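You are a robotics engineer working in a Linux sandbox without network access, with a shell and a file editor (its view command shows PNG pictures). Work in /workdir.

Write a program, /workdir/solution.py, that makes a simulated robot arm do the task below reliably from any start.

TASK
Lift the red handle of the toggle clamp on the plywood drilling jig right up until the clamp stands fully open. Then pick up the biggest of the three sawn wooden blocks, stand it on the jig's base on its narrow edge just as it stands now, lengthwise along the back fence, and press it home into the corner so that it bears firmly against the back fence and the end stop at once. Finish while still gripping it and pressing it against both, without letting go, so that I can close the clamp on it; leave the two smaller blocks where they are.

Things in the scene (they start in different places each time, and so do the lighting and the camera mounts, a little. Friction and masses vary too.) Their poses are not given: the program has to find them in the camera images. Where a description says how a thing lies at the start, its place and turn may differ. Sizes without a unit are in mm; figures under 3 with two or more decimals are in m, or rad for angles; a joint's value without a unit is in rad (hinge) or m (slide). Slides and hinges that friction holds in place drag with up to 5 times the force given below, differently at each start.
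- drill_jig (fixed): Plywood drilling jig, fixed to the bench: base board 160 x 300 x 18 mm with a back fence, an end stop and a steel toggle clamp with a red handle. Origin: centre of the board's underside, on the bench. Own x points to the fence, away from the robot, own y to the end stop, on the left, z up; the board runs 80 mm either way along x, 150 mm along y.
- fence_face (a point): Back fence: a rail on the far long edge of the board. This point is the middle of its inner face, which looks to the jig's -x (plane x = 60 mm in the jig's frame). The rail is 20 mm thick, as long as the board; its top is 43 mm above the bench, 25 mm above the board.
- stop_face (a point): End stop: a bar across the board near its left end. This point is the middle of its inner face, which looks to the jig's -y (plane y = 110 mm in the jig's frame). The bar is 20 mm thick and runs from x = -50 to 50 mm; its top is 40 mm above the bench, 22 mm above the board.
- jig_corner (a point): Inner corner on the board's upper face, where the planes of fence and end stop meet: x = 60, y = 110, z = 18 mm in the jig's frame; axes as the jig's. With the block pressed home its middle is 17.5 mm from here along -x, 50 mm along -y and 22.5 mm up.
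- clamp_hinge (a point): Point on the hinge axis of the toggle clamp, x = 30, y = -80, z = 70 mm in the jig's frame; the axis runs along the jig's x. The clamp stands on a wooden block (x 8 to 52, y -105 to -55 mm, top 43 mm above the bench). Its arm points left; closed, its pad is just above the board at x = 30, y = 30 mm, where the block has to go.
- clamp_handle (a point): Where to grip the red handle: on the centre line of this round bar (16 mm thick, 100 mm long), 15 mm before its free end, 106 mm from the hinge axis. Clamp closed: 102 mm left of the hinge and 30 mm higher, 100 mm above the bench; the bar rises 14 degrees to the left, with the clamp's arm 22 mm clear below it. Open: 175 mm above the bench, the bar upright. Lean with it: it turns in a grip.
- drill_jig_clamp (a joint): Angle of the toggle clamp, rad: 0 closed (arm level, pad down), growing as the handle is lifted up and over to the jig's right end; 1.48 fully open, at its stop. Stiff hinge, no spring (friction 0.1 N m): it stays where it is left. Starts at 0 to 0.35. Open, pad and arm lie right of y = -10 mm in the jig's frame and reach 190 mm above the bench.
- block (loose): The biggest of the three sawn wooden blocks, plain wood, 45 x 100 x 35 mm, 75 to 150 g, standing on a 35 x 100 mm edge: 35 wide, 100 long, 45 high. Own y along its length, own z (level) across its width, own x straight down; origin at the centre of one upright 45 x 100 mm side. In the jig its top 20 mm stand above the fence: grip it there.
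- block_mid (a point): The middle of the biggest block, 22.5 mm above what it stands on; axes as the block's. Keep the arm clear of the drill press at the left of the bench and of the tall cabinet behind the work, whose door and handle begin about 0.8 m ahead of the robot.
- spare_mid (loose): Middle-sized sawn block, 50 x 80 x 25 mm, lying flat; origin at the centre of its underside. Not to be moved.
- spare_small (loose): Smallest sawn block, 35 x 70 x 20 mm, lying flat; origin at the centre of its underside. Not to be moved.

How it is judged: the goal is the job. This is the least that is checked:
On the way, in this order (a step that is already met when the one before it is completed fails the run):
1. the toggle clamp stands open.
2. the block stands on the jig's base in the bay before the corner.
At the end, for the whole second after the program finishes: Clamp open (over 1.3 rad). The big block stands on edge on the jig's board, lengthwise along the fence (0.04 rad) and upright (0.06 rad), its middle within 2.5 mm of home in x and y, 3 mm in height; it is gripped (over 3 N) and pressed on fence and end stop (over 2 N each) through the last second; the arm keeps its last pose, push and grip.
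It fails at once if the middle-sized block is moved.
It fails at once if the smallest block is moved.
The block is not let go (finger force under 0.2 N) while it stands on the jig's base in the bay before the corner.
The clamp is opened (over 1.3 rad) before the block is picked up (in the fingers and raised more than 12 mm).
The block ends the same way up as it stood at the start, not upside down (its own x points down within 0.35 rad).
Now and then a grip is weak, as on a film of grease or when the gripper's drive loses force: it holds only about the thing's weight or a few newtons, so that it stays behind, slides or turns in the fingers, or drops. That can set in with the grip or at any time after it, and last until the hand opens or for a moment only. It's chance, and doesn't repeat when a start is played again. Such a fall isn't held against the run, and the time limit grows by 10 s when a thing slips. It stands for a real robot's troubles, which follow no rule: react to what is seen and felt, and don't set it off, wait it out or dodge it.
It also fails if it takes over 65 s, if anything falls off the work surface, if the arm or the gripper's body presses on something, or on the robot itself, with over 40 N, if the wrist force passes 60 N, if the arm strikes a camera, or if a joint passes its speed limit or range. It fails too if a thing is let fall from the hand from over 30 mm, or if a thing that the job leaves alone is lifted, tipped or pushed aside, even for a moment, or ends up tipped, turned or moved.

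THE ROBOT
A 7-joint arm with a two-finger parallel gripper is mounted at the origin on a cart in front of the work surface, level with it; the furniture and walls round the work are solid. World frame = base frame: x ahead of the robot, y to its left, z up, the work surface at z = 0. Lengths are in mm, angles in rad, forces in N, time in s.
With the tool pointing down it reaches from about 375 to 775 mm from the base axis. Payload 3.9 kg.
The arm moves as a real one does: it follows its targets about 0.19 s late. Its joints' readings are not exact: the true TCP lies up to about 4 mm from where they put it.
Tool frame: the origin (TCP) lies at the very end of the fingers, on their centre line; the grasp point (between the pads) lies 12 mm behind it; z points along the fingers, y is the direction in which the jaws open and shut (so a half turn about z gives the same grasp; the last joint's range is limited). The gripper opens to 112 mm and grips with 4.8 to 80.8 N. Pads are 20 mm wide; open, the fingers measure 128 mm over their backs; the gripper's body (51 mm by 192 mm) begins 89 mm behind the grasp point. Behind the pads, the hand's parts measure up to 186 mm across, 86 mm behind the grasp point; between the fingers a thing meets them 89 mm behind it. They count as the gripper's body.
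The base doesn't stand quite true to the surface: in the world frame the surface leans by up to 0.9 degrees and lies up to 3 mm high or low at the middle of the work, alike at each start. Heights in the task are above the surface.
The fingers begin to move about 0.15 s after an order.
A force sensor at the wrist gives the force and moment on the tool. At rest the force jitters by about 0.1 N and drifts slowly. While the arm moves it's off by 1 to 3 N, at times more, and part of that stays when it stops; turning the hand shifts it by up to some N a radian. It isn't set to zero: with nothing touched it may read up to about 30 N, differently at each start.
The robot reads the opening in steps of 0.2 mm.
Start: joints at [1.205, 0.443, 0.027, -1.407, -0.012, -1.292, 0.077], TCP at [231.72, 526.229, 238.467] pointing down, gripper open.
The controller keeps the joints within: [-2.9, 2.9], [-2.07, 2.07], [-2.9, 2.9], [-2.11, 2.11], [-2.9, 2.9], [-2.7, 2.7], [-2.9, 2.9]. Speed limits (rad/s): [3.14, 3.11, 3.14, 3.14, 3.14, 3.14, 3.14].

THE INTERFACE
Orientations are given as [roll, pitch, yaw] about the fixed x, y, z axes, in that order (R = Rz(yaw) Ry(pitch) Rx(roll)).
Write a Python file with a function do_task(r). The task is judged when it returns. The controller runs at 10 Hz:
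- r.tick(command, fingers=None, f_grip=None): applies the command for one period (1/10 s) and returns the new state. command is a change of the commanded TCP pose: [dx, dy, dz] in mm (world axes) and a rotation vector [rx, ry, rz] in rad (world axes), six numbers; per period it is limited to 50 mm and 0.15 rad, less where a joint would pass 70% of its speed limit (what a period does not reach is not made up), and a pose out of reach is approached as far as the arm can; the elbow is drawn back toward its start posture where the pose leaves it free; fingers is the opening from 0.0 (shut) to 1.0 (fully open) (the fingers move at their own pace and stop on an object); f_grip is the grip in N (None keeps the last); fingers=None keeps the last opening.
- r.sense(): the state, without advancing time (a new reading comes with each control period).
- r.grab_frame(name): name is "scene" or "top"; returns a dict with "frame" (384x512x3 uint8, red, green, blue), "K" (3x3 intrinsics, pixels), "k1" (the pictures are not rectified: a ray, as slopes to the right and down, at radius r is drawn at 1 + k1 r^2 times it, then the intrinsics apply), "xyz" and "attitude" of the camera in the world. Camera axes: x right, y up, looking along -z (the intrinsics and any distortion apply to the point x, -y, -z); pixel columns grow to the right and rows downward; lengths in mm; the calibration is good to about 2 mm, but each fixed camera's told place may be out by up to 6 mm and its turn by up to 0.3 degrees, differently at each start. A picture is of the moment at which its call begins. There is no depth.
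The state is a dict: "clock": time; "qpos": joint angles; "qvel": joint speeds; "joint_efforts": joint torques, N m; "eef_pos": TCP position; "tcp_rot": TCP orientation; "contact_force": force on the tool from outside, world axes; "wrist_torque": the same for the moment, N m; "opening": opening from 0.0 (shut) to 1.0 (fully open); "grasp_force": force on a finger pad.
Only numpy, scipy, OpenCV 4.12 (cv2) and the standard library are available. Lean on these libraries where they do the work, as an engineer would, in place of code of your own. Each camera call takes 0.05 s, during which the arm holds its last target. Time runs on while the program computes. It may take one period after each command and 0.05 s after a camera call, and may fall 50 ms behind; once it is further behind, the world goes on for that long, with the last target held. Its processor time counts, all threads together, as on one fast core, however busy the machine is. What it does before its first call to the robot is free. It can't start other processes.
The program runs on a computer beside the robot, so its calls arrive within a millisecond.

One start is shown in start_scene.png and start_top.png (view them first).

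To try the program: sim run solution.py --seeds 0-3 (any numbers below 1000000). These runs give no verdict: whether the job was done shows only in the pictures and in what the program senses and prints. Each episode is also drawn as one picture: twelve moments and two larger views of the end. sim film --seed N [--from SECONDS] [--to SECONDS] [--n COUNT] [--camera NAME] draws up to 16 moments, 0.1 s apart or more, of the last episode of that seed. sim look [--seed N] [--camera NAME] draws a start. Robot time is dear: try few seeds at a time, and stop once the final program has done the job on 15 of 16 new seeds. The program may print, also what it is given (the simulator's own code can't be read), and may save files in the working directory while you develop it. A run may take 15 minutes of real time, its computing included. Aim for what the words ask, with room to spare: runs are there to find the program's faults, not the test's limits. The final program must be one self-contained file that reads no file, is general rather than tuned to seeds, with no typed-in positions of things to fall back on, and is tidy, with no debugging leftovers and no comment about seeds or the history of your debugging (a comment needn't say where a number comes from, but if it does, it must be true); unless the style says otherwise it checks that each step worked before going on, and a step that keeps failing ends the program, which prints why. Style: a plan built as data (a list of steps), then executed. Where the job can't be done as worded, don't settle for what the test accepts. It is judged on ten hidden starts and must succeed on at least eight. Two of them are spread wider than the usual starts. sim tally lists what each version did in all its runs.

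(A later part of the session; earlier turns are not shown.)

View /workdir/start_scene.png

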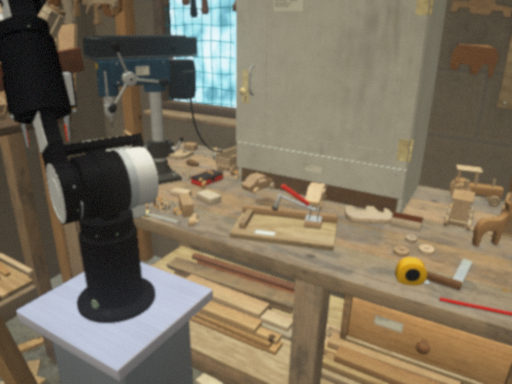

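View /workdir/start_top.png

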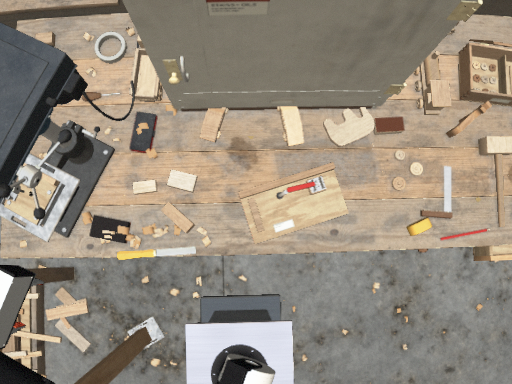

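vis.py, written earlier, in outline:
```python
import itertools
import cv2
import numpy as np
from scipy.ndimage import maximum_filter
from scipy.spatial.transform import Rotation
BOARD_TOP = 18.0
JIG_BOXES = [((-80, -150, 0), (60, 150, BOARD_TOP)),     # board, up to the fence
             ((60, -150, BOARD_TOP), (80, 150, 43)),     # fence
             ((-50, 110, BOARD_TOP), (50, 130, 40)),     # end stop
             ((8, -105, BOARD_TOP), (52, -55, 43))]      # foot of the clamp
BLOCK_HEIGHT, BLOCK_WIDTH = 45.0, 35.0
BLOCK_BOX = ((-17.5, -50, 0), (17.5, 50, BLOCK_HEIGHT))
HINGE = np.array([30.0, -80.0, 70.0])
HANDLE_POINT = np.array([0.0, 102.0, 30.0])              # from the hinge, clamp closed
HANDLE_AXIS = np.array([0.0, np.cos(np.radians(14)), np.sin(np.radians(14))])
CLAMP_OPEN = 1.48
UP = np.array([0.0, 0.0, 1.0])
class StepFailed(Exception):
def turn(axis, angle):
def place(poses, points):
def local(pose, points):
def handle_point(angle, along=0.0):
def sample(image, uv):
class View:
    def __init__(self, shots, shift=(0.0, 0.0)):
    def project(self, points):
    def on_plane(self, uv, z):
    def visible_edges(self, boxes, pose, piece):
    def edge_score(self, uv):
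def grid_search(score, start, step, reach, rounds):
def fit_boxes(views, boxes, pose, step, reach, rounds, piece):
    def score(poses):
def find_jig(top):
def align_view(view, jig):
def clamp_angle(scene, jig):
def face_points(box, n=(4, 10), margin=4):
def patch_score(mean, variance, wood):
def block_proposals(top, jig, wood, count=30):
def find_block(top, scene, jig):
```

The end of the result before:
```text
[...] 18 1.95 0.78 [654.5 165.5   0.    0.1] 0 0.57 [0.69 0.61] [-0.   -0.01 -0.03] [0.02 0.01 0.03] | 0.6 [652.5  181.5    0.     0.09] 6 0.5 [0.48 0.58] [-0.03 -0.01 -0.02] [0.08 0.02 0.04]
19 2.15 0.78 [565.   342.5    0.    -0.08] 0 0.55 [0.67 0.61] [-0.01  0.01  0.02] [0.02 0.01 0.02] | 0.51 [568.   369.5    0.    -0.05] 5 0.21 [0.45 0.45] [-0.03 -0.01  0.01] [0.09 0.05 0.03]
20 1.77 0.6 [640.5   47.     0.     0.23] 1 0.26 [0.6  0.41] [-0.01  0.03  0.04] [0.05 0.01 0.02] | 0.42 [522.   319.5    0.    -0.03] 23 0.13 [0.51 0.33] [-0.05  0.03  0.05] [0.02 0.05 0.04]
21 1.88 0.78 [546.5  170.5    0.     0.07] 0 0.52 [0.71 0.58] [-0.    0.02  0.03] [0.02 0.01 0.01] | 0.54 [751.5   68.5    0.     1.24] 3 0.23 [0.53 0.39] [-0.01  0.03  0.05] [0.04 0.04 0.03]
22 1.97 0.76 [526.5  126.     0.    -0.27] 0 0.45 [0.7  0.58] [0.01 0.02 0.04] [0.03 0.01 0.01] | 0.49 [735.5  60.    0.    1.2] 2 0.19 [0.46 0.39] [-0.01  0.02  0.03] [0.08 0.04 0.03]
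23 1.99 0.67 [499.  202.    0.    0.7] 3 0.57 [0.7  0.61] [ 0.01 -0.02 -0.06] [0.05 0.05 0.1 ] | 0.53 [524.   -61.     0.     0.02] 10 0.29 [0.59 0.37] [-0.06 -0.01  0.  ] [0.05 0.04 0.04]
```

```bash
cd /workdir; cat > exp_body.py <<'E'

import pickle
class Arm:
    def __init__(self, r):
        self.r, self.state = r, r.sense()
        self.pos = np.array(self.state['eef_pos']); self.rot = Rotation.from_euler('xyz', self.state['tcp_rot'])
        self.log=[]; self.tag=''
    def step(self, pos=None, rot=None, **k):
        pos = self.pos if pos is None else np.array(pos); rot = self.rot if rot is None else rot
        self.state = self.r.tick(np.r_[pos-self.pos,(rot*self.rot.inv()).as_rotvec()], **k)
        self.pos, self.rot = pos, rot
        self.log.append(dict(self.state,cmd=pos,crot=rot.as_euler('xyz'),tag=self.tag))
    def wait(self,n,**k):
        for _ in range(n): self.step(**k)
    def move(self,pos,rot=None,speed=250,spin=1.0,**k):
        rot=self.rot if rot is None else rot
        p0,r0=self.pos,self.rot; dr=(rot*r0.inv()).as_rotvec()
        n=int(np.ceil(10*1.5*max(np.linalg.norm(pos-p0)/speed,np.linalg.norm(dr)/spin)))+2
        for t in np.arange(1,n+1)/n:
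            s=t*t*(3-2*t); self.step(p0+s*(pos-p0),Rotation.from_rotvec(s*dr)*r0,**k)
    @property
    def F(self): return np.array(self.state['contact_force'])
def hand(yaw,lean=0): return turn('z',yaw)*turn('x',lean)*Rotation.from_euler('xyz',[np.pi,0,np.pi/2])
def do_task(r):
    top=View([r.grab_frame('top') for _ in range(3)]); sc=View([r.grab_frame('scene') for _ in range(3)])
    jig,_=find_jig(top); align_view(sc,jig); a0,_=clamp_angle(sc,jig); blk=find_block(top,sc,jig)[0][1]
    A=Arm(r); Rj=turn('z',jig[3]); ex,ey=Rj.apply([1,0,0]),Rj.apply([0,1,0])
    try:
        g=place(jig,handle_point(a0,-8.0))
        A.tag='go'; A.move(np.r_[g[:2],220],hand(jig[3]),speed=350,fingers=0.5,f_grip=15)
        A.move(g-UP*8); A.wait(5); F0=A.F
        A.tag='close'
        for i in range(25):
            f=(A.F-F0)@ex
            A.step(A.pos+ex*np.clip(.1*f,-2,2),fingers=0)
        F1=A.F
        A.tag='arc'; off=A.pos-(g-UP*8)
        for a in np.linspace(a0,1.48,40):
            rad=Rj.apply(handle_point(a)-HINGE);rad/=np.linalg.norm(rad)
            F=A.F-F0
            off=off+rad*np.clip(.05*F@rad,-1,1)+ex*np.clip(.05*F@ex,-1,1)
            R=hand(jig[3],0.4*(a-a0))
            A.step(place(jig,handle_point(a,-8.0))+off+R.apply([0,0,8]),R)
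        A.wait(4); A.tag='stop'
        tg=np.cross(ex,rad)
        for i in range(25):
            A.step(A.pos+tg*.7)
            if (A.F-F0)@tg<-14: break
        A.wait(3)
        A.tag='rel';A.wait(8,fingers=.5); A.move(A.pos-A.rot.apply([0,0,60])); A.wait(3)
        print(a0,clamp_angle(View([r.grab_frame('scene')],sc.shift),jig))
        A.tag='go2'; A.move(place(jig,[30,60,230]),hand(jig[3]),fingers=0)
        A.move(place(jig,[30,60,32]));A.wait(5);F0=A.F
        A.tag='touch'
        for i in range(40):
            A.step(A.pos-UP*.8)
            if (A.F-F0)[2]>5: break
        A.wait(5); A.move(A.pos+UP*80);A.wait(3)
        A.tag='go3';A.move(blk[:3]+UP*100,hand(blk[3]));A.move(blk[:3]+UP*58);A.wait(5);F0=A.F
        A.tag='touch2'
        for i in range(40):
            A.step(A.pos-UP*.8)
            if (A.F-F0)[2]>3: break
        A.wait(3); A.move(A.pos+UP*80);A.wait(3)
    finally:
        pickle.dump((A.log,jig,blk),open('log.pkl','wb'))
E
cat vis.py exp_body.py > exp.py; sim run exp.py --seeds 0
cat > show.py <<'E'
import pickle,sys,numpy as np
from vis import *
np.set_printoptions(suppress=True,precision=2,linewidth=220,floatmode='fixed',sign=' ')
L,jig,blk=pickle.load(open(sys.argv[1] if len(sys.argv)>1 else 'log.pkl','rb'));R=turn('z',jig[3]).as_matrix()
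F0=L[0]['contact_force']
for s in L: print(f"{s['clock']:.1f} {s['tag']:6}",local(jig,s['eef_pos']),(s['cmd']-s['eef_pos'])@R,'F',(s['contact_force']-F0)@R,f"o{s['opening']*112:.1f} g{s['grasp_force']:.1f}",s['qpos'][[4,5,6]])
E
python3 show.py | sed 's/  */ /g' > o.txt; head -150 o.txt
```

```bash
cd /workdir; tail -n +151 o.txt; ls pics
```

```text
seed 0: ran (28.98 s, 1.03 s of it while the program computed)
  peaks (forces smoothed over 0.04 s; joint_speed as a share of its limit): {'wrist_N': 17.86, 'joint_speed': 0.31}
  printed:
    0.30999999999999983 (np.float64(1.489999999999999), np.float32(0.7415245))
seed 0 drawn, picture: /workdir/pics/film_25_0.png
1 run
1.4 go [-284.33 640.30 237.81] [ 0.85 -1.73 -0.04] F [ 0.00 0.00 0.00] o112.0 g0.0 [-0.01 -1.29 0.08]
1.5 go [-284.34 640.31 237.81] [ 3.33 -6.77 -0.18] F [-0.16 0.24 0.03] o109.4 g0.0 [-0.01 -1.29 0.08]
1.6 go [-284.51 638.07 236.67] [ 7.49 -12.66 0.74] F [-0.08 0.59 0.11] o98.5 g0.0 [-0.01 -1.29 0.07]
1.7 go [-281.75 632.50 236.33] [ 10.15 -18.09 0.76] F [ 0.13 1.22 -0.47] o86.2 g0.0 [-0.01 -1.29 0.06]
1.8 go [-276.61 623.49 236.86] [ 11.74 -22.76 -0.14] F [-0.31 0.80 -0.22] o73.6 g0.0 [-0.01 -1.28 0.04]
1.9 go [-270.20 611.77 237.23] [ 13.26 -27.17 -0.97] F [ 0.56 0.74 0.23] o61.3 g0.0 [-0.01 -1.27 0.01]
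2.0 go [-262.93 597.76 237.23] [ 15.03 -31.54 -1.48] F [ 0.57 1.02 -0.05] o56.6 g0.0 [-0.00 -1.26 -0.03]
2.1 go [-254.83 581.57 236.91] [ 16.96 -35.75 -1.72] F [-0.74 0.82 0.27] o56.1 g0.0 [ 0.00 -1.25 -0.07]
2.2 go [-245.64 563.17 236.48] [ 18.69 -39.56 -1.91] F [-0.59 1.09 0.14] o56.1 g0.0 [ 0.00 -1.24 -0.11]
2.3 go [-235.44 542.74 235.98] [ 20.20 -42.94 -2.08] F [-0.02 1.88 -0.12] o56.1 g0.0 [ 0.01 -1.23 -0.17]
2.4 go [-224.42 520.53 235.43] [ 21.58 -45.93 -2.24] F [-0.04 0.81 -1.08] o55.9 g0.0 [ 0.01 -1.22 -0.22]
2.5 go [-212.55 496.75 234.85] [ 22.68 -48.53 -2.39] F [-2.79 0.24 0.18] o55.9 g0.0 [ 0.02 -1.21 -0.29]
2.6 go [-200.08 471.62 234.21] [ 23.65 -50.72 -2.51] F [-0.45 0.18 -0.20] o55.9 g0.0 [ 0.02 -1.20 -0.36]
2.7 go [-187.06 445.29 233.50] [ 24.44 -52.48 -2.58] F [ 0.32 1.25 -1.71] o55.9 g0.0 [ 0.02 -1.19 -0.44]
2.8 go [-173.58 418.07 232.79] [ 25.04 -53.88 -2.67] F [-0.25 1.35 -0.23] o55.9 g0.0 [ 0.03 -1.18 -0.52]
2.9 go [-159.80 390.15 232.03] [ 25.49 -54.89 -2.72] F [-0.31 1.11 0.06] o55.9 g0.0 [ 0.03 -1.18 -0.61]
3.0 go [-145.77 361.73 231.25] [ 25.75 -55.51 -2.75] F [ 0.00 -0.45 1.54] o55.9 g0.0 [ 0.03 -1.17 -0.70]
3.1 go [-131.64 333.01 230.50] [ 25.84 -55.73 -2.80] F [-0.80 0.39 -0.59] o55.9 g0.0 [ 0.04 -1.17 -0.80]
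3.2 go [-117.74 304.11 230.73] [ 26.02 -55.44 -3.84] F [ 0.27 -0.24 -0.86] o55.9 g0.0 [ 0.04 -1.16 -0.89]
3.3 go [-105.78 274.36 230.33] [ 27.87 -53.77 -4.21] F [-0.62 -0.64 -0.95] o55.9 g0.0 [ 0.05 -1.16 -0.99]
3.4 go [-92.25 246.03 229.69] [ 27.78 -52.78 -4.34] F [-1.11 0.41 0.99] o55.9 g0.0 [ 0.05 -1.16 -1.08]
3.5 go [-78.04 218.59 229.04] [ 26.55 -51.71 -4.42] F [ 0.07 0.36 -1.75] o55.9 g0.0 [ 0.06 -1.16 -1.17]
3.6 go [-63.72 191.84 228.35] [ 24.62 -50.16 -4.44] F [-1.81 -0.02 -1.91] o55.9 g0.0 [ 0.07 -1.16 -1.26]
3.7 go [-50.61 165.75 227.74] [ 23.23 -47.89 -4.49] F [-0.96 0.09 -0.11] o55.9 g0.0 [ 0.07 -1.17 -1.34]
3.8 go [-38.51 140.32 227.17] [ 22.05 -44.66 -4.53] F [-0.12 -0.03 0.37] o55.9 g0.0 [ 0.08 -1.17 -1.42]
3.9 go [-27.29 114.87 226.85] [ 20.86 -39.62 -4.78] F [-1.67 0.85 -1.22] o55.9 g0.0 [ 0.08 -1.18 -1.48]
4.0 go [-17.02 91.37 226.50] [ 19.62 -34.49 -4.95] F [-1.73 0.20 0.52] o55.9 g0.0 [ 0.08 -1.19 -1.55]
4.1 go [ -7.38 71.26 225.99] [ 17.92 -30.51 -4.89] F [-0.86 -2.13 -0.41] o55.9 g0.0 [ 0.08 -1.20 -1.60]
4.2 go [ 1.29 53.14 225.53] [ 15.97 -26.06 -4.81] F [-1.01 -1.04 0.24] o55.9 g0.0 [ 0.08 -1.20 -1.64]
4.3 go [ 8.87 37.48 225.11] [ 13.81 -21.41 -4.69] F [-1.52 -0.05 -0.20] o55.9 g0.0 [ 0.08 -1.21 -1.68]
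4.4 go [ 15.32 24.57 224.68] [ 11.36 -16.63 -4.49] F [-1.43 0.13 -0.23] o55.9 g0.0 [ 0.08 -1.22 -1.71]
4.5 go [ 20.88 15.30 224.04] [ 8.27 -12.39 -4.00] F [-0.77 0.45 -0.45] o55.9 g0.0 [ 0.08 -1.23 -1.73]
4.6 go [ 25.50 8.68 222.69] [ 4.50 -7.49 -2.69] F [-0.66 0.13 -0.31] o55.9 g0.0 [ 0.08 -1.23 -1.75]
4.7 go [ 28.10 4.39 221.34] [ 1.90 -3.20 -4.86] F [-0.77 -0.31 0.24] o55.9 g0.0 [ 0.07 -1.24 -1.76]
4.8 go [ 28.86 2.65 219.44] [ 1.14 -1.47 -12.38] F [-1.11 -0.04 -0.37] o55.9 g0.0 [ 0.07 -1.24 -1.76]
4.9 go [ 31.22 1.92 215.96] [ -1.22 -0.73 -22.55] F [-0.28 0.85 1.00] o55.9 g0.0 [ 0.07 -1.23 -1.76]
5.0 go [ 31.67 1.78 205.73] [ -1.67 -0.60 -28.48] F [-0.76 -0.10 0.02] o55.9 g0.0 [ 0.07 -1.20 -1.76]
5.1 go [ 31.10 1.80 191.46] [ -1.10 -0.62 -31.23] F [-2.42 -0.16 -1.19] o55.9 g0.0 [ 0.07 -1.17 -1.76]
5.2 go [ 30.98 1.70 175.79] [ -0.98 -0.52 -31.73] F [-0.80 -0.58 -0.22] o55.9 g0.0 [ 0.07 -1.14 -1.76]
5.3 go [ 30.94 1.57 159.73] [ -0.94 -0.38 -29.31] F [-1.22 0.14 -0.73] o55.9 g0.0 [ 0.07 -1.10 -1.76]
5.4 go [ 30.71 1.52 144.59] [ -0.71 -0.34 -23.60] F [-1.26 0.04 -0.64] o55.9 g0.0 [ 0.07 -1.07 -1.76]
5.5 go [ 30.48 1.58 132.05] [ -0.48 -0.40 -14.57] F [-0.96 -0.09 -0.33] o55.9 g0.0 [ 0.07 -1.04 -1.76]
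5.6 go [ 30.17 1.79 123.76] [-0.17 -0.61 -6.28] F [-1.84 0.55 -0.76] o55.9 g0.0 [ 0.07 -1.02 -1.76]
5.7 go [ 30.14 1.69 120.07] [-0.14 -0.51 -2.60] F [-0.70 -0.17 0.17] o55.9 g0.0 [ 0.07 -1.01 -1.76]
5.8 go [ 30.32 1.54 118.98] [-0.32 -0.36 -1.51] F [-1.12 0.24 -0.40] o55.9 g0.0 [ 0.06 -1.01 -1.76]
5.9 go [ 30.28 1.50 118.30] [-0.28 -0.32 -0.82] F [-0.88 0.41 -0.17] o55.9 g0.0 [ 0.06 -1.01 -1.76]
6.0 go [ 30.16 1.48 117.78] [-0.16 -0.29 -0.30] F [-1.05 0.34 -0.21] o55.9 g0.0 [ 0.06 -1.01 -1.76]
6.1 close [ 30.02 1.52 117.30] [-0.02 -0.33 0.17] F [-1.32 0.32 -0.30] o55.9 g0.0 [ 0.06 -1.00 -1.76]
6.2 close [ 29.86 1.53 116.84] [ 0.11 -0.35 0.63] F [-1.23 0.16 -0.22] o53.3 g0.0 [ 0.06 -1.00 -1.75]
6.3 close [ 29.72 1.52 116.45] [ 0.24 -0.34 1.03] F [-1.13 0.25 -0.21] o42.4 g0.0 [ 0.05 -1.00 -1.75]
6.4 close [ 29.60 1.54 116.06] [ 0.35 -0.35 1.41] F [-1.21 0.26 -0.23] o30.1 g0.0 [ 0.05 -1.00 -1.75]
6.5 close [ 28.29 1.59 115.56] [ 1.64 -0.41 1.92] F [-17.02 2.77 6.32] o17.8 g7.6 [ 0.05 -1.01 -1.75]
6.6 close [ 26.96 1.80 115.38] [ 1.37 -0.62 2.09] F [-5.19 0.63 -3.17] o15.4 g15.0 [ 0.05 -1.01 -1.75]
6.7 close [ 26.95 1.79 115.42] [ 0.96 -0.60 2.05] F [-4.75 0.34 -6.58] o15.4 g15.0 [ 0.05 -1.01 -1.75]
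6.8 close [ 26.96 1.54 115.90] [ 0.58 -0.35 1.57] F [-4.46 -0.82 -8.30] o15.4 g15.0 [ 0.05 -1.00 -1.75]
6.9 close [ 27.00 1.09 116.63] [ 0.20 0.09 0.84] F [-4.06 -1.93 -9.63] o15.4 g15.0 [ 0.04 -1.00 -1.74]
7.0 close [ 27.02 0.77 117.20] [-0.11 0.41 0.28] F [ -3.69 -3.63 -11.03] o15.4 g15.1 [ 0.04 -1.00 -1.74]
7.1 close [ 27.01 0.52 117.57] [-0.37 0.66 -0.10] F [ -3.72 -4.28 -11.31] o15.4 g15.1 [ 0.04 -1.00 -1.74]
7.2 close [ 26.99 0.41 117.75] [-0.61 0.78 -0.27] F [ -2.76 -4.46 -12.28] o15.4 g15.1 [ 0.04 -1.00 -1.74]
7.3 close [ 27.01 0.40 117.80] [-0.81 0.78 -0.33] F [ -2.24 -4.72 -12.61] o15.4 g15.1 [ 0.04 -1.00 -1.74]
7.4 close [ 26.99 0.38 117.84] [-0.91 0.81 -0.36] F [ -1.71 -4.90 -12.61] o15.4 g15.1 [ 0.04 -1.00 -1.74]
7.5 close [ 27.00 0.31 117.90] [-0.99 0.88 -0.42] F [ -1.46 -4.90 -12.49] o15.4 g15.1 [ 0.04 -1.00 -1.74]
7.6 close [ 27.00 0.27 117.94] [-1.02 0.92 -0.47] F [ -1.16 -5.01 -12.52] o15.4 g15.1 [ 0.03 -1.00 -1.74]
7.7 close [ 27.00 0.29 117.94] [-1.03 0.89 -0.47] F [ -0.96 -4.88 -12.53] o15.4 g15.1 [ 0.03 -0.99 -1.74]
7.8 close [ 26.99 0.26 117.95] [-1.02 0.92 -0.47] F [ -1.02 -4.98 -12.56] o15.4 g15.1 [ 0.03 -0.99 -1.74]
7.9 close [ 26.98 0.29 117.96] [-1.01 0.89 -0.48] F [ -0.75 -4.95 -12.75] o15.4 g15.1 [ 0.03 -0.99 -1.74]
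8.0 close [ 26.99 0.27 117.96] [-0.99 0.91 -0.48] F [ -0.99 -5.10 -12.71] o15.4 g15.1 [ 0.03 -0.99 -1.74]
8.1 close [ 26.98 0.27 117.95] [-0.97 0.92 -0.48] F [ -0.79 -5.02 -12.85] o15.4 g15.1 [ 0.03 -0.99 -1.73]
8.2 close [ 27.00 0.29 117.95] [-0.97 0.89 -0.48] F [ -0.83 -4.94 -12.53] o15.4 g15.1 [ 0.03 -0.99 -1.73]
8.3 close [ 26.99 0.27 117.94] [-0.93 0.91 -0.47] F [ -0.92 -5.18 -12.66] o15.4 g15.1 [ 0.03 -0.99 -1.73]
8.4 close [ 26.98 0.28 117.93] [-0.91 0.90 -0.46] F [ -1.10 -5.05 -12.48] o15.4 g15.1 [ 0.03 -0.99 -1.73]
8.5 close [ 26.97 0.28 117.93] [-0.91 0.91 -0.46] F [ -1.07 -4.86 -12.42] o15.4 g15.1 [ 0.03 -0.99 -1.73]
8.6 arc [ 26.98 0.27 117.96] [-0.92 0.45 -0.80] F [ -0.94 -4.91 -12.47] o15.4 g15.1 [ 0.03 -0.99 -1.73]
8.7 arc [ 26.98 0.23 117.92] [-0.91 -1.58 1.32] F [ -1.80 -2.58 -10.65] o15.4 g15.1 [ 0.02 -0.99 -1.73]
8.8 arc [ 26.95 0.10 118.07] [-0.92 -3.47 3.26] F [-0.87 1.58 -8.21] o15.4 g15.0 [ 0.03 -1.00 -1.74]
8.9 arc [ 26.94 -0.66 119.23] [-0.90 -4.61 4.28] F [ 1.38 1.83 -8.05] o15.4 g15.0 [ 0.04 -1.00 -1.75]
9.0 arc [ 26.89 -2.43 121.72] [-0.73 -4.81 3.90] F [ 2.16 2.51 -6.79] o15.4 g15.0 [ 0.05 -1.01 -1.76]
9.1 arc [ 26.86 -4.34 124.18] [-0.54 -4.89 3.54] F [ 2.31 4.17 -6.16] o15.4 g14.8 [ 0.06 -1.03 -1.78]
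9.2 arc [ 26.87 -6.17 126.43] [-0.38 -5.05 3.38] F [ 1.56 5.22 -5.79] o15.4 g14.8 [ 0.07 -1.04 -1.79]
9.3 arc [ 26.86 -7.99 128.52] [-0.24 -5.26 3.34] F [ 1.82 5.45 -5.60] o15.4 g14.8 [ 0.07 -1.05 -1.80]
9.4 arc [ 26.84 -9.91 130.62] [-0.08 -5.43 3.23] F [ 1.06 5.68 -4.98] o15.4 g14.8 [ 0.08 -1.06 -1.82]
9.5 arc [ 26.85 -12.02 132.80] [ 0.02 -5.46 2.99] F [ 1.22 5.06 -5.86] o15.4 g14.8 [ 0.09 -1.07 -1.83]
9.6 arc [ 26.86 -14.42 135.11] [ 0.13 -5.29 2.50] F [ 1.14 4.17 -6.23] o15.4 g14.9 [ 0.10 -1.08 -1.84]
9.7 arc [ 26.85 -17.32 137.64] [ 0.24 -4.71 1.69] F [ 0.03 3.20 -7.43] o15.4 g14.9 [ 0.11 -1.09 -1.86]
9.8 arc [ 26.86 -20.45 140.23] [ 0.28 -3.99 0.66] F [-0.58 1.72 -9.31] o15.4 g14.9 [ 0.12 -1.10 -1.87]
9.9 arc [ 26.86 -23.69 142.73] [ 0.31 -3.29 -0.45] F [ -1.89 -0.03 -11.78] o15.4 g14.9 [ 0.13 -1.12 -1.88]
10.0 arc [ 26.88 -25.53 144.02] [ 0.25 -4.11 -0.57] F [ -2.15 2.39 -10.22] o15.4 g14.9 [ 0.14 -1.13 -1.90]
10.1 arc [ 26.90 -26.56 144.71] [ 0.17 -5.71 -0.06] F [-2.96 5.00 -5.71] o15.4 g14.9 [ 0.14 -1.14 -1.91]
10.2 arc [ 26.89 -28.01 145.61] [ 0.09 -6.81 0.37] F [-4.71 7.02 -2.24] o15.4 g14.9 [ 0.15 -1.15 -1.92]
10.3 arc [ 26.88 -30.16 146.91] [-0.09 -7.16 0.50] F [-3.96 6.86 -1.68] o15.4 g14.9 [ 0.16 -1.16 -1.93]
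10.4 arc [ 26.89 -32.68 148.33] [-0.24 -7.17 0.43] F [-3.72 6.95 -1.61] o15.4 g14.9 [ 0.17 -1.17 -1.94]
10.5 arc [ 26.87 -35.42 149.72] [-0.35 -7.01 0.31] F [-3.46 6.33 -1.83] o15.4 g14.9 [ 0.18 -1.19 -1.96]
10.6 arc [ 26.87 -38.16 151.02] [-0.48 -6.90 0.19] F [-2.62 5.54 -2.33] o15.4 g14.9 [ 0.18 -1.20 -1.97]
10.7 arc [ 26.87 -40.88 152.25] [-0.55 -6.85 -0.01] F [-2.64 5.54 -2.91] o15.4 g14.9 [ 0.19 -1.21 -1.98]
10.8 arc [ 26.85 -43.70 153.38] [-0.61 -6.75 -0.21] F [-2.74 5.45 -3.35] o15.4 g14.9 [ 0.20 -1.22 -1.99]
10.9 arc [ 26.84 -46.43 154.39] [-0.69 -6.77 -0.41] F [-2.11 5.23 -4.00] o15.4 g14.9 [ 0.21 -1.23 -2.00]
11.0 arc [ 26.88 -49.20 155.33] [-0.78 -6.79 -0.66] F [-1.88 5.25 -3.44] o15.4 g14.9 [ 0.21 -1.24 -2.01]
11.1 arc [ 26.88 -51.94 156.17] [-0.83 -6.85 -0.89] F [-2.16 5.26 -3.29] o15.4 g15.0 [ 0.22 -1.25 -2.02]
11.2 arc [ 26.89 -54.70 156.91] [-0.89 -6.89 -1.09] F [-2.03 6.24 -3.15] o15.4 g15.0 [ 0.22 -1.26 -2.03]
11.3 arc [ 26.90 -57.49 157.57] [-0.95 -6.94 -1.30] F [-2.22 5.66 -3.13] o15.4 g15.0 [ 0.23 -1.28 -2.04]
11.4 arc [ 26.91 -60.32 158.12] [-1.01 -6.95 -1.50] F [-1.37 5.71 -3.46] o15.4 g15.0 [ 0.24 -1.29 -2.05]
11.5 arc [ 26.91 -63.12 158.62] [-1.04 -7.01 -1.76] F [-1.57 5.76 -2.49] o15.4 g15.0 [ 0.24 -1.30 -2.06]
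11.6 arc [ 26.91 -65.95 158.99] [-1.06 -7.03 -1.93] F [-1.58 5.66 -1.41] o15.4 g15.0 [ 0.25 -1.31 -2.06]
11.7 arc [ 26.92 -68.80 159.31] [-1.10 -7.03 -2.11] F [-0.57 5.54 -1.89] o15.4 g15.0 [ 0.25 -1.32 -2.07]
11.8 arc [ 26.93 -71.64 159.53] [-1.08 -7.06 -2.29] F [-1.43 5.82 -2.22] o15.4 g15.0 [ 0.26 -1.33 -2.08]
11.9 arc [ 26.93 -74.54 159.69] [-1.10 -7.01 -2.53] F [-0.27 5.77 -1.79] o15.4 g15.0 [ 0.26 -1.34 -2.09]
12.0 arc [ 26.97 -77.39 159.72] [-1.10 -7.02 -2.71] F [-1.24 5.59 -2.23] o15.4 g15.0 [ 0.27 -1.36 -2.09]
12.1 arc [ 26.97 -80.22 159.68] [-1.11 -7.03 -2.94] F [-1.05 6.11 -1.74] o15.4 g15.0 [ 0.27 -1.37 -2.10]
12.2 arc [ 26.99 -83.12 159.56] [-1.13 -6.98 -3.16] F [-1.19 6.42 -0.93] o15.4 g15.0 [ 0.27 -1.38 -2.11]
12.3 arc [ 26.99 -85.93 159.34] [-1.14 -6.99 -3.34] F [-1.05 6.70 -0.41] o15.4 g15.0 [ 0.28 -1.39 -2.11]
12.4 arc [ 27.01 -88.76 159.02] [-1.16 -6.98 -3.50] F [-1.32 6.55 -0.73] o15.4 g15.0 [ 0.28 -1.40 -2.12]
12.5 arc [ 27.03 -91.61 158.66] [-1.20 -6.93 -3.71] F [-0.96 7.21 -0.38] o15.4 g15.0 [ 0.29 -1.41 -2.13]
12.6 arc [ 27.03 -94.43 158.17] [-1.19 -4.11 -3.23] F [-1.36 6.23 1.01] o15.4 g15.0 [ 0.29 -1.42 -2.13]
12.7 arc [ 27.04 -96.47 157.78] [-1.21 -2.07 -2.84] F [-0.94 5.66 1.03] o15.4 g15.0 [ 0.29 -1.43 -2.13]
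12.8 arc [ 27.07 -97.05 157.66] [-1.23 -1.49 -2.71] F [-0.66 6.23 0.16] o15.4 g15.0 [ 0.29 -1.43 -2.14]
12.9 arc [ 27.06 -97.04 157.66] [-1.22 -1.50 -2.72] F [-1.34 5.60 -0.91] o15.4 g15.0 [ 0.29 -1.43 -2.14]
13.0 stop [ 27.09 -97.01 157.69] [-1.26 -2.21 -2.88] F [-2.07 5.22 -2.38] o15.4 g15.0 [ 0.29 -1.43 -2.14]
13.1 stop [ 27.08 -96.98 157.67] [-1.25 -2.93 -2.99] F [-2.21 5.18 -1.24] o15.4 g15.0 [ 0.29 -1.43 -2.14]
13.2 stop [ 27.11 -97.01 157.70] [-1.27 -3.59 -3.16] F [-2.50 5.90 -2.03] o15.4 g15.0 [ 0.29 -1.43 -2.14]
13.3 stop [ 27.12 -97.04 157.68] [-1.28 -4.25 -3.28] F [-3.36 5.93 -1.60] o15.4 g15.0 [ 0.29 -1.43 -2.14]
13.4 stop [ 27.12 -97.13 157.66] [-1.28 -4.84 -3.40] F [-3.50 7.71 -0.65] o15.4 g15.0 [ 0.29 -1.43 -2.14]
13.5 stop [ 27.10 -97.14 157.66] [-1.27 -5.52 -3.53] F [-3.51 9.07 -0.47] o15.4 g15.0 [ 0.29 -1.43 -2.14]
13.6 stop [ 27.11 -97.17 157.65] [-1.28 -6.18 -3.65] F [-3.72 10.10 0.12] o15.4 g15.0 [ 0.29 -1.44 -2.14]
13.7 stop [ 27.10 -97.17 157.64] [-1.26 -6.86 -3.78] F [-3.74 11.40 0.68] o15.4 g15.0 [ 0.29 -1.44 -2.14]
13.8 stop [ 27.08 -97.21 157.63] [-1.24 -7.52 -3.91] F [-4.21 12.53 1.00] o15.4 g15.0 [ 0.29 -1.44 -2.14]
13.9 stop [ 27.10 -97.18 157.61] [-1.27 -8.23 -4.03] F [-4.27 14.03 1.70] o15.4 g15.0 [ 0.29 -1.44 -2.14]
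14.0 stop [ 27.11 -97.19 157.60] [-1.27 -8.91 -4.15] F [-4.57 15.39 2.09] o15.4 g15.0 [ 0.29 -1.44 -2.14]
14.1 stop [ 27.10 -97.22 157.61] [-1.26 -8.87 -4.16] F [-4.63 16.41 2.51] o15.4 g15.0 [ 0.29 -1.44 -2.14]
14.2 stop [ 27.11 -97.20 157.60] [-1.27 -8.89 -4.15] F [-4.86 16.81 3.02] o15.4 g15.0 [ 0.29 -1.44 -2.14]
14.3 stop [ 27.11 -97.23 157.61] [-1.28 -8.86 -4.16] F [-4.98 17.24 2.50] o15.4 g15.0 [ 0.28 -1.44 -2.14]
14.4 rel [ 27.11 -97.22 157.60] [-1.27 -8.87 -4.15] F [-5.26 17.29 1.68] o15.4 g15.0 [ 0.28 -1.44 -2.14]
14.5 rel [ 26.89 -100.53 157.17] [-1.05 -5.57 -3.71] F [-1.12 -0.50 1.33] o18.0 g0.0 [ 0.28 -1.44 -2.14]
14.6 rel [ 26.85 -104.31 156.92] [-1.01 -1.79 -3.47] F [-1.25 -0.42 0.67] o28.9 g0.0 [ 0.27 -1.44 -2.13]
14.7 rel [ 26.80 -105.79 156.60] [-0.97 -0.31 -3.14] F [-1.27 -0.02 1.00] o41.2 g0.0 [ 0.27 -1.44 -2.13]
14.8 rel [ 26.74 -106.54 155.84] [-0.90 0.45 -2.39] F [-1.49 0.09 0.71] o52.8 g0.0 [ 0.27 -1.43 -2.13]
14.9 rel [ 26.68 -107.04 155.25] [-0.84 0.95 -1.80] F [-1.08 -0.02 0.79] o55.6 g0.0 [ 0.27 -1.43 -2.13]
15.0 rel [ 26.75 -107.27 155.06] [-0.92 1.17 -1.61] F [-1.22 -0.09 0.94] o55.9 g0.0 [ 0.27 -1.43 -2.13]
15.1 rel [ 27.17 -106.90 155.03] [-1.33 0.81 -1.58] F [-1.40 0.12 1.29] o55.9 g0.0 [ 0.27 -1.43 -2.13]
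15.2 rel [ 26.85 -106.46 154.73] [-1.01 -1.64 2.69] F [-1.30 -0.04 0.85] o55.9 g0.0 [ 0.27 -1.43 -2.13]
15.3 rel [ 26.61 -106.95 154.73] [-0.77 -6.16 12.60] F [-0.56 -0.13 0.61] o55.9 g0.0 [ 0.27 -1.43 -2.13]
15.4 rel [ 24.87 -108.49 158.66] [ 0.96 -11.14 21.57] F [-1.18 0.35 0.17] o55.9 g0.0 [ 0.26 -1.45 -2.13]
15.5 rel [ 25.25 -113.66 167.48] [ 0.59 -12.48 25.64] F [-1.49 -0.18 0.47] o55.9 g0.0 [ 0.26 -1.48 -2.12]
15.6 rel [ 25.63 -119.95 178.57] [ 0.21 -11.20 24.46] F [-0.65 -0.25 0.91] o55.9 g0.0 [ 0.26 -1.51 -2.12]
15.7 rel [ 25.83 -125.89 189.99] [ 0.01 -7.27 17.01] F [-0.10 -0.03 1.60] o55.9 g0.0 [ 0.25 -1.54 -2.11]
15.8 rel [ 26.04 -130.12 199.17] [-0.20 -3.04 7.83] F [-0.92 0.03 1.64] o55.9 g0.0 [ 0.25 -1.56 -2.11]
15.9 rel [ 26.05 -132.01 204.10] [-0.22 -1.15 2.90] F [-1.03 0.27 1.03] o55.9 g0.0 [ 0.25 -1.57 -2.11]
16.0 rel [ 25.97 -132.50 206.08] [-0.13 -0.66 0.92] F [-0.94 0.04 1.22] o55.9 g0.0 [ 0.25 -1.57 -2.11]
16.2 go2 [ 26.01 -132.57 207.12] [-0.12 2.22 0.21] F [-1.23 0.11 0.68] o55.9 g0.0 [ 0.25 -1.57 -2.11]
16.3 go2 [ 25.84 -132.98 208.76] [ 0.22 10.52 -0.48] F [-0.97 -0.37 1.24] o53.3 g0.0 [ 0.25 -1.57 -2.10]
16.4 go2 [ 26.03 -129.75 209.57] [ 0.30 19.40 0.15] F [-1.85 -1.49 0.72] o42.4 g0.0 [ 0.24 -1.56 -2.10]
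```

```text
16.5 go2 [ 26.64 -119.91 209.94] [ 0.02 25.04 1.62] F [-0.80 -0.38 0.06] o30.1 g0.0 [ 0.24 -1.53 -2.08]
16.6 go2 [ 27.00 -107.22 211.47] [ 0.05 30.37 2.23] F [-1.72 -0.45 0.32] o17.8 g0.0 [ 0.23 -1.50 -2.06]
16.7 go2 [ 27.60 -91.61 213.52] [-0.13 34.47 2.54] F [-2.39 0.01 0.92] o5.2 g0.0 [ 0.21 -1.46 -2.03]
16.8 go2 [ 28.13 -73.72 215.81] [-0.21 37.14 2.70] F [-1.62 0.11 0.83] o0.7 g0.0 [ 0.19 -1.42 -1.99]
16.9 go2 [ 28.59 -54.25 218.30] [-0.23 38.22 2.65] F [-0.06 -0.41 0.83] o0.5 g0.0 [ 0.17 -1.38 -1.95]
17.0 go2 [ 29.02 -33.95 220.85] [-0.23 37.64 2.44] F [-0.65 0.20 0.79] o0.5 g0.0 [ 0.14 -1.35 -1.89]
17.1 go2 [ 29.37 -13.75 223.34] [-0.19 35.45 2.10] F [-1.06 -0.54 1.73] o0.5 g0.0 [ 0.10 -1.32 -1.83]
17.2 go2 [ 29.70 5.57 225.75] [-0.19 31.63 1.54] F [-1.87 1.11 0.16] o0.5 g0.0 [ 0.07 -1.29 -1.76]
17.3 go2 [ 29.99 23.14 227.90] [-0.22 26.16 0.83] F [-1.53 0.93 0.23] o0.5 g0.0 [ 0.03 -1.27 -1.70]
17.4 go2 [ 30.24 38.20 229.67] [-0.31 18.98 -0.01] F [-1.20 0.19 -0.79] o0.5 g0.0 [ 0.00 -1.26 -1.65]
17.5 go2 [ 30.46 49.78 231.05] [-0.46 10.22 -1.05] F [-0.64 1.23 -0.93] o0.5 g0.0 [-0.02 -1.26 -1.61]
17.6 go2 [ 30.70 57.00 231.71] [-0.70 3.00 -4.60] F [-1.15 1.25 -0.41] o0.5 g0.0 [-0.04 -1.25 -1.58]
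17.7 go2 [ 30.68 59.38 230.62] [ -0.68 0.62 -11.58] F [-1.83 0.83 -0.11] o0.5 g0.0 [-0.04 -1.25 -1.57]
17.8 go2 [ 30.81 59.58 227.92] [ -0.81 0.42 -21.30] F [-1.64 0.39 0.55] o0.5 g0.0 [-0.05 -1.23 -1.56]
17.9 go2 [ 31.06 59.51 220.31] [ -1.06 0.49 -29.57] F [-0.80 0.72 0.50] o0.5 g0.0 [-0.05 -1.21 -1.56]
18.0 go2 [ 30.95 59.52 206.38] [ -0.95 0.48 -34.11] F [-2.39 1.04 0.29] o0.5 g0.0 [-0.05 -1.18 -1.56]
18.1 go2 [ 30.90 59.46 189.83] [ -0.90 0.54 -37.76] F [-0.92 0.76 -0.06] o0.5 g0.0 [-0.05 -1.15 -1.56]
18.2 go2 [ 31.04 59.37 171.59] [ -1.04 0.63 -40.59] F [-2.05 -0.85 -0.78] o0.5 g0.0 [-0.05 -1.10 -1.56]
18.3 go2 [ 31.15 59.36 151.83] [ -1.15 0.64 -41.90] F [-0.44 -0.03 -0.12] o0.5 g0.0 [-0.05 -1.06 -1.56]
18.4 go2 [ 31.21 59.39 131.22] [ -1.21 0.61 -41.49] F [-0.12 0.47 1.12] o0.5 g0.0 [-0.05 -1.01 -1.56]
18.5 go2 [ 31.18 59.49 110.65] [ -1.18 0.51 -39.39] F [-1.31 -0.49 -1.14] o0.5 g0.0 [-0.05 -0.97 -1.56]
18.6 go2 [ 31.07 59.55 91.01] [ -1.07 0.45 -35.63] F [-1.71 0.77 -0.09] o0.5 g0.0 [-0.05 -0.92 -1.56]
18.7 go2 [ 30.91 59.57 73.18] [ -0.91 0.43 -30.21] F [-1.74 0.54 -0.62] o0.5 g0.0 [-0.05 -0.88 -1.56]
18.8 go2 [ 30.69 59.51 57.97] [ -0.69 0.49 -23.08] F [-1.18 0.50 0.32] o0.5 g0.0 [-0.05 -0.85 -1.56]
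18.9 go2 [ 30.51 59.39 46.13] [ -0.51 0.61 -14.13] F [-0.72 0.72 -0.49] o0.5 g0.0 [-0.05 -0.83 -1.56]
19.0 go2 [ 30.28 59.24 38.42] [-0.28 0.76 -6.42] F [-1.20 -0.00 -1.02] o0.5 g0.0 [-0.05 -0.81 -1.57]
19.1 go2 [ 30.32 59.29 34.92] [-0.32 0.71 -2.92] F [-1.38 0.14 -0.72] o0.5 g0.0 [-0.04 -0.80 -1.57]
19.2 go2 [ 30.41 59.71 33.76] [-0.41 0.29 -1.76] F [-1.46 0.27 0.03] o0.5 g0.0 [-0.04 -0.80 -1.57]
19.3 go2 [ 30.21 59.93 33.27] [-0.21 0.07 -1.27] F [-1.43 0.43 -0.26] o0.5 g0.0 [-0.04 -0.80 -1.57]
19.4 go2 [ 29.85 60.11 32.87] [ 0.15 -0.11 -0.87] F [-1.44 0.36 -0.30] o0.5 g0.0 [-0.04 -0.80 -1.57]
19.5 touch [ 29.48 60.19 32.55] [ 0.52 -0.19 -1.35] F [-1.36 0.36 -0.42] o0.5 g0.0 [-0.03 -0.80 -1.57]
19.6 touch [ 29.23 60.26 32.01] [ 0.77 -0.26 -1.61] F [-0.83 0.50 -0.19] o0.5 g0.0 [-0.03 -0.80 -1.58]
19.7 touch [ 29.08 60.32 31.24] [ 0.92 -0.32 -1.64] F [-1.22 0.61 -0.07] o0.5 g0.0 [-0.03 -0.80 -1.58]
19.8 touch [ 28.99 60.32 30.39] [ 1.01 -0.32 -1.59] F [-0.94 0.42 0.08] o0.5 g0.0 [-0.03 -0.80 -1.58]
19.9 touch [ 28.91 60.34 29.55] [ 1.09 -0.34 -1.55] F [-1.43 0.28 -0.17] o0.5 g0.0 [-0.03 -0.79 -1.58]
20.0 touch [ 28.90 60.35 28.74] [ 1.10 -0.35 -1.54] F [-1.27 0.11 0.02] o0.5 g0.0 [-0.03 -0.79 -1.58]
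20.1 touch [ 28.90 60.34 27.96] [ 1.10 -0.34 -1.56] F [-1.66 0.54 -0.42] o0.5 g0.0 [-0.02 -0.79 -1.58]
20.2 touch [ 29.62 60.33 27.45] [ 0.38 -0.33 -1.85] F [-1.09 0.33 0.01] o0.5 g0.0 [-0.02 -0.79 -1.58]
20.3 touch [ 29.93 60.33 26.82] [ 0.07 -0.33 -2.02] F [-1.33 0.02 -0.04] o0.5 g0.0 [-0.02 -0.79 -1.58]
20.4 touch [ 29.99 60.27 26.05] [ 0.01 -0.27 -2.05] F [-1.11 0.08 -0.13] o0.5 g0.0 [-0.02 -0.79 -1.59]
20.5 touch [ 30.11 60.32 25.31] [-0.11 -0.32 -2.11] F [-1.06 0.10 -0.17] o0.5 g0.0 [-0.02 -0.78 -1.59]
20.6 touch [ 30.13 60.30 24.50] [-0.13 -0.30 -2.10] F [-0.85 0.25 -0.09] o0.5 g0.0 [-0.02 -0.78 -1.59]
20.7 touch [ 30.17 60.32 23.72] [-0.17 -0.32 -2.12] F [-0.76 0.07 -0.32] o0.5 g0.0 [-0.02 -0.78 -1.59]
20.8 touch [ 30.22 60.30 22.95] [-0.22 -0.30 -2.15] F [-1.35 0.15 -0.05] o0.5 g0.0 [-0.02 -0.78 -1.59]
20.9 touch [ 30.25 60.28 22.14] [-0.25 -0.28 -2.14] F [-1.19 0.10 -0.07] o0.5 g0.0 [-0.01 -0.78 -1.59]
21.0 touch [ 30.28 60.27 21.47] [-0.28 -0.27 -2.27] F [-2.32 0.91 8.36] o0.5 g4.2 [-0.01 -0.78 -1.59]
21.1 touch [ 30.31 60.29 21.45] [-0.31 -0.29 -2.25] F [-3.90 1.54 12.30] o0.5 g6.2 [-0.01 -0.78 -1.59]
21.2 touch [ 30.30 60.28 21.44] [-0.30 -0.28 -2.24] F [-4.62 2.05 14.56] o0.5 g7.3 [-0.01 -0.78 -1.59]
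21.3 touch [ 30.32 60.29 21.44] [-0.32 -0.29 -2.24] F [-4.79 2.09 15.21] o0.5 g7.6 [-0.01 -0.78 -1.59]
21.4 touch [ 30.28 60.30 21.43] [-0.28 -0.30 -2.23] F [-4.94 2.02 15.37] o0.5 g7.8 [-0.01 -0.78 -1.60]
21.5 touch [ 30.30 60.27 21.43] [-0.30 -0.27 -2.23] F [-5.03 2.03 15.72] o0.5 g7.9 [-0.01 -0.78 -1.60]
21.6 touch [ 30.31 60.31 21.46] [-0.31 -0.31 2.17] F [-4.92 1.75 12.70] o0.5 g6.5 [-0.01 -0.78 -1.60]
21.7 touch [ 30.35 60.30 21.52] [-0.35 -0.30 13.54] F [-4.68 1.03 3.91] o0.5 g2.2 [-0.01 -0.78 -1.60]
21.8 touch [ 29.65 60.39 23.92] [ 0.35 -0.39 26.77] F [-0.82 1.10 -1.36] o0.5 g0.0 [-0.00 -0.79 -1.60]
21.9 touch [ 28.95 60.42 35.06] [ 1.05 -0.42 32.66] F [-1.14 0.12 -0.56] o0.5 g0.0 [-0.00 -0.81 -1.60]
22.0 touch [ 30.10 60.25 51.69] [-0.10 -0.25 31.65] F [-1.70 0.00 0.03] o0.5 g0.0 [-0.00 -0.85 -1.60]
22.1 touch [ 30.81 60.20 68.10] [-0.81 -0.20 26.67] F [-0.69 -0.38 0.55] o0.5 g0.0 [-0.00 -0.88 -1.60]
22.2 touch [ 31.03 60.18 82.20] [-1.03 -0.18 17.00] F [-1.01 0.37 -0.47] o0.5 g0.0 [-0.00 -0.91 -1.60]
22.3 touch [ 30.98 60.24 92.18] [-0.98 -0.24 7.02] F [-1.30 0.36 0.43] o0.5 g0.0 [-0.00 -0.93 -1.60]
22.4 touch [ 30.74 60.24 97.03] [-0.74 -0.24 2.17] F [-1.14 0.69 0.12] o0.5 g0.0 [-0.00 -0.94 -1.60]
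22.5 touch [ 30.30 60.32 98.51] [-0.30 -0.32 0.69] F [-1.34 0.17 0.07] o0.5 g0.0 [-0.00 -0.94 -1.60]
22.6 go3 [ 30.07 60.36 98.97] [-0.22 2.15 0.24] F [-1.15 0.20 -0.20] o0.5 g0.0 [-0.00 -0.95 -1.60]
22.7 go3 [ 30.11 61.38 99.33] [-0.68 8.21 -0.09] F [-1.33 -0.40 -0.31] o0.5 g0.0 [-0.00 -0.95 -1.60]
22.8 go3 [ 30.72 65.17 100.10] [-1.96 15.43 -0.83] F [-1.35 -0.45 -0.73] o0.5 g0.0 [-0.00 -0.95 -1.60]
22.9 go3 [ 31.53 72.45 101.31] [-3.63 22.42 -1.98] F [-0.47 0.42 0.17] o0.5 g0.0 [-0.00 -0.95 -1.59]
23.0 go3 [ 29.55 83.14 101.23] [-2.67 28.62 -1.85] F [-2.61 0.01 -0.74] o0.5 g0.0 [-0.00 -0.95 -1.57]
23.1 go3 [ 27.47 97.04 100.83] [-1.73 33.58 -1.38] F [-2.24 -0.27 0.39] o0.5 g0.0 [-0.00 -0.94 -1.55]
23.2 go3 [ 26.71 115.07 100.55] [-2.18 35.71 -1.03] F [-2.50 0.42 -0.89] o0.5 g0.0 [-0.00 -0.94 -1.53]
23.3 go3 [ 25.71 134.43 100.49] [-2.43 37.15 -0.89] F [-1.91 -0.48 -0.13] o0.5 g0.0 [-0.00 -0.94 -1.51]
23.4 go3 [ 24.56 154.31 100.61] [-2.53 38.09 -0.93] F [-1.48 -0.14 0.06] o0.5 g0.0 [-0.01 -0.94 -1.48]
23.5 go3 [ 23.22 174.76 100.57] [-2.41 37.80 -0.82] F [-1.16 0.37 -0.08] o0.5 g0.0 [-0.01 -0.94 -1.45]
23.6 go3 [ 21.12 195.04 100.43] [-1.45 36.38 -0.61] F [-0.14 0.62 0.07] o0.5 g0.0 [-0.01 -0.94 -1.42]
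23.7 go3 [ 19.23 214.64 100.71] [-0.57 33.66 -0.83] F [-4.14 0.39 -0.19] o0.5 g0.0 [-0.02 -0.94 -1.40]
23.8 go3 [ 19.33 233.15 102.81] [-1.53 29.42 -2.88] F [-0.43 1.09 1.05] o0.5 g0.0 [-0.02 -0.94 -1.38]
23.9 go3 [ 19.19 249.67 103.69] [-2.06 23.91 -3.72] F [-1.19 0.42 -0.09] o0.5 g0.0 [-0.02 -0.95 -1.35]
24.0 go3 [ 18.28 263.23 102.63] [-1.58 17.44 -2.63] F [-1.06 0.14 0.18] o0.5 g0.0 [-0.03 -0.95 -1.34]
24.1 go3 [ 17.44 273.27 101.53] [-0.88 9.90 -1.53] F [-1.69 0.81 -0.63] o0.5 g0.0 [-0.03 -0.95 -1.33]
24.2 go3 [ 16.99 279.42 100.79] [-0.43 3.76 -5.16] F [-1.53 0.39 0.22] o0.5 g0.0 [-0.03 -0.96 -1.32]
24.3 go3 [ 15.95 282.24 98.80] [ 0.61 0.93 -13.58] F [-1.04 0.42 0.41] o0.5 g0.0 [-0.03 -0.96 -1.31]
24.4 go3 [ 17.89 284.89 94.08] [ -1.34 -1.71 -21.30] F [-1.59 0.25 0.66] o0.5 g0.0 [-0.03 -0.94 -1.31]
24.5 go3 [ 18.65 286.36 84.40] [ -2.10 -3.18 -22.04] F [-2.05 0.19 -0.01] o0.5 g0.0 [-0.03 -0.92 -1.31]
24.6 go3 [ 17.56 284.96 72.88] [ -1.01 -1.78 -14.88] F [-1.52 0.15 0.32] o0.5 g0.0 [-0.03 -0.90 -1.31]
24.7 go3 [ 16.98 283.58 64.33] [-0.42 -0.41 -6.33] F [-2.23 0.67 -0.53] o0.5 g0.0 [-0.03 -0.88 -1.31]
24.8 go3 [ 16.99 282.97 60.40] [-0.44 0.20 -2.40] F [-2.16 0.32 -0.38] o0.5 g0.0 [-0.03 -0.87 -1.31]
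24.9 go3 [ 17.05 283.21 59.37] [-0.50 -0.04 -1.37] F [-1.61 0.34 -0.15] o0.5 g0.0 [-0.03 -0.87 -1.32]
25.0 go3 [ 17.13 283.38 59.20] [-0.57 -0.21 -1.20] F [-1.65 0.12 -0.09] o0.5 g0.0 [-0.02 -0.87 -1.32]
25.1 go3 [ 16.99 283.45 59.06] [-0.44 -0.28 -1.06] F [-1.65 0.28 -0.49] o0.5 g0.0 [-0.02 -0.87 -1.32]
25.2 touch2 [ 16.83 283.41 58.86] [-0.28 -0.24 -1.66] F [-1.68 0.03 -0.28] o0.5 g0.0 [-0.02 -0.87 -1.32]
25.3 touch2 [ 16.76 283.42 58.41] [-0.20 -0.24 -2.01] F [-1.62 -0.12 0.00] o0.5 g0.0 [-0.02 -0.87 -1.32]
25.4 touch2 [ 16.77 283.45 57.73] [-0.22 -0.28 -2.13] F [-1.68 0.19 -0.33] o0.5 g0.0 [-0.02 -0.87 -1.32]
25.5 touch2 [ 16.85 283.50 56.97] [-0.29 -0.32 -2.17] F [-1.50 0.24 -0.03] o0.5 g0.0 [-0.02 -0.86 -1.32]
25.6 touch2 [ 16.96 283.55 56.23] [-0.41 -0.37 -2.23] F [-1.16 0.01 -0.32] o0.5 g0.0 [-0.02 -0.86 -1.32]
25.7 touch2 [ 17.10 283.58 55.51] [-0.55 -0.41 -2.31] F [-1.84 0.19 -0.02] o0.5 g0.0 [-0.02 -0.86 -1.32]
25.8 touch2 [ 16.82 283.48 54.57] [-0.27 -0.31 -2.17] F [-1.58 0.38 0.19] o0.5 g0.0 [-0.02 -0.86 -1.32]
25.9 touch2 [ 16.67 283.44 53.70] [-0.12 -0.27 -2.10] F [-1.62 0.18 0.05] o0.5 g0.0 [-0.01 -0.86 -1.33]
26.0 touch2 [ 16.71 283.45 52.90] [-0.16 -0.28 -2.10] F [-1.64 0.20 0.39] o0.5 g0.0 [-0.01 -0.86 -1.33]
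26.1 touch2 [ 16.73 283.47 52.13] [-0.18 -0.29 -2.13] F [-1.68 0.11 0.44] o0.5 g0.0 [-0.01 -0.85 -1.33]
26.2 touch2 [ 16.74 283.49 51.33] [-0.19 -0.32 -2.13] F [-1.59 0.01 -0.06] o0.5 g0.0 [-0.01 -0.85 -1.33]
26.3 touch2 [ 16.73 283.51 50.53] [-0.17 -0.33 -2.13] F [-1.73 0.23 -0.22] o0.5 g0.0 [-0.01 -0.85 -1.33]
26.4 touch2 [ 16.79 283.49 49.76] [-0.23 -0.32 -2.16] F [-2.37 -0.32 3.27] o0.5 g2.1 [-0.01 -0.85 -1.33]
26.5 touch2 [ 16.83 283.49 49.71] [-0.27 -0.32 -2.11] F [-3.53 0.26 10.47] o0.5 g5.3 [-0.01 -0.85 -1.33]
26.6 touch2 [ 16.84 283.49 49.68] [-0.28 -0.31 -2.08] F [-4.28 0.38 13.25] o0.5 g6.7 [-0.01 -0.85 -1.33]
26.7 touch2 [ 16.82 283.48 49.66] [-0.27 -0.31 -2.06] F [-4.30 0.46 14.15] o0.5 g7.2 [-0.01 -0.85 -1.33]
26.8 touch2 [ 16.80 283.47 49.67] [-0.24 -0.30 2.36] F [-3.52 0.25 13.19] o0.5 g6.7 [-0.01 -0.85 -1.33]
26.9 touch2 [ 16.77 283.45 49.68] [-0.21 -0.28 13.78] F [-2.43 0.54 10.58] o0.5 g5.4 [-0.01 -0.85 -1.33]
27.0 touch2 [ 13.84 282.45 50.93] [ 2.71 0.72 28.16] F [-2.82 -0.71 -1.60] o0.5 g0.0 [-0.01 -0.86 -1.33]
27.1 touch2 [ 12.84 282.03 61.41] [ 3.72 1.14 34.70] F [-0.89 -0.46 -1.04] o0.5 g0.0 [-0.01 -0.89 -1.33]
27.2 touch2 [ 14.98 282.76 78.49] [ 1.57 0.42 33.25] F [-1.83 -0.26 0.72] o0.5 g0.0 [-0.01 -0.92 -1.33]
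27.3 touch2 [ 15.68 283.00 94.90] [ 0.87 0.18 28.27] F [-0.70 0.02 -0.76] o0.5 g0.0 [-0.00 -0.95 -1.33]
27.4 touch2 [ 15.95 283.08 108.99] [ 0.61 0.09 18.61] F [-1.60 0.12 -0.51] o0.5 g0.0 [-0.00 -0.98 -1.33]
27.5 touch2 [ 16.41 283.28 119.39] [ 0.15 -0.11 8.21] F [-1.71 0.43 0.96] o0.5 g0.0 [-0.00 -1.00 -1.33]
27.6 touch2 [ 16.65 283.46 124.71] [-0.10 -0.28 2.89] F [-1.52 0.47 0.37] o0.5 g0.0 [-0.00 -1.01 -1.33]
27.7 touch2 [ 16.54 283.43 126.53] [ 0.02 -0.25 1.07] F [-1.77 0.22 -0.64] o0.5 g0.0 [-0.00 -1.02 -1.33]
film_25_0.png
look_1.png
look_2.png
```

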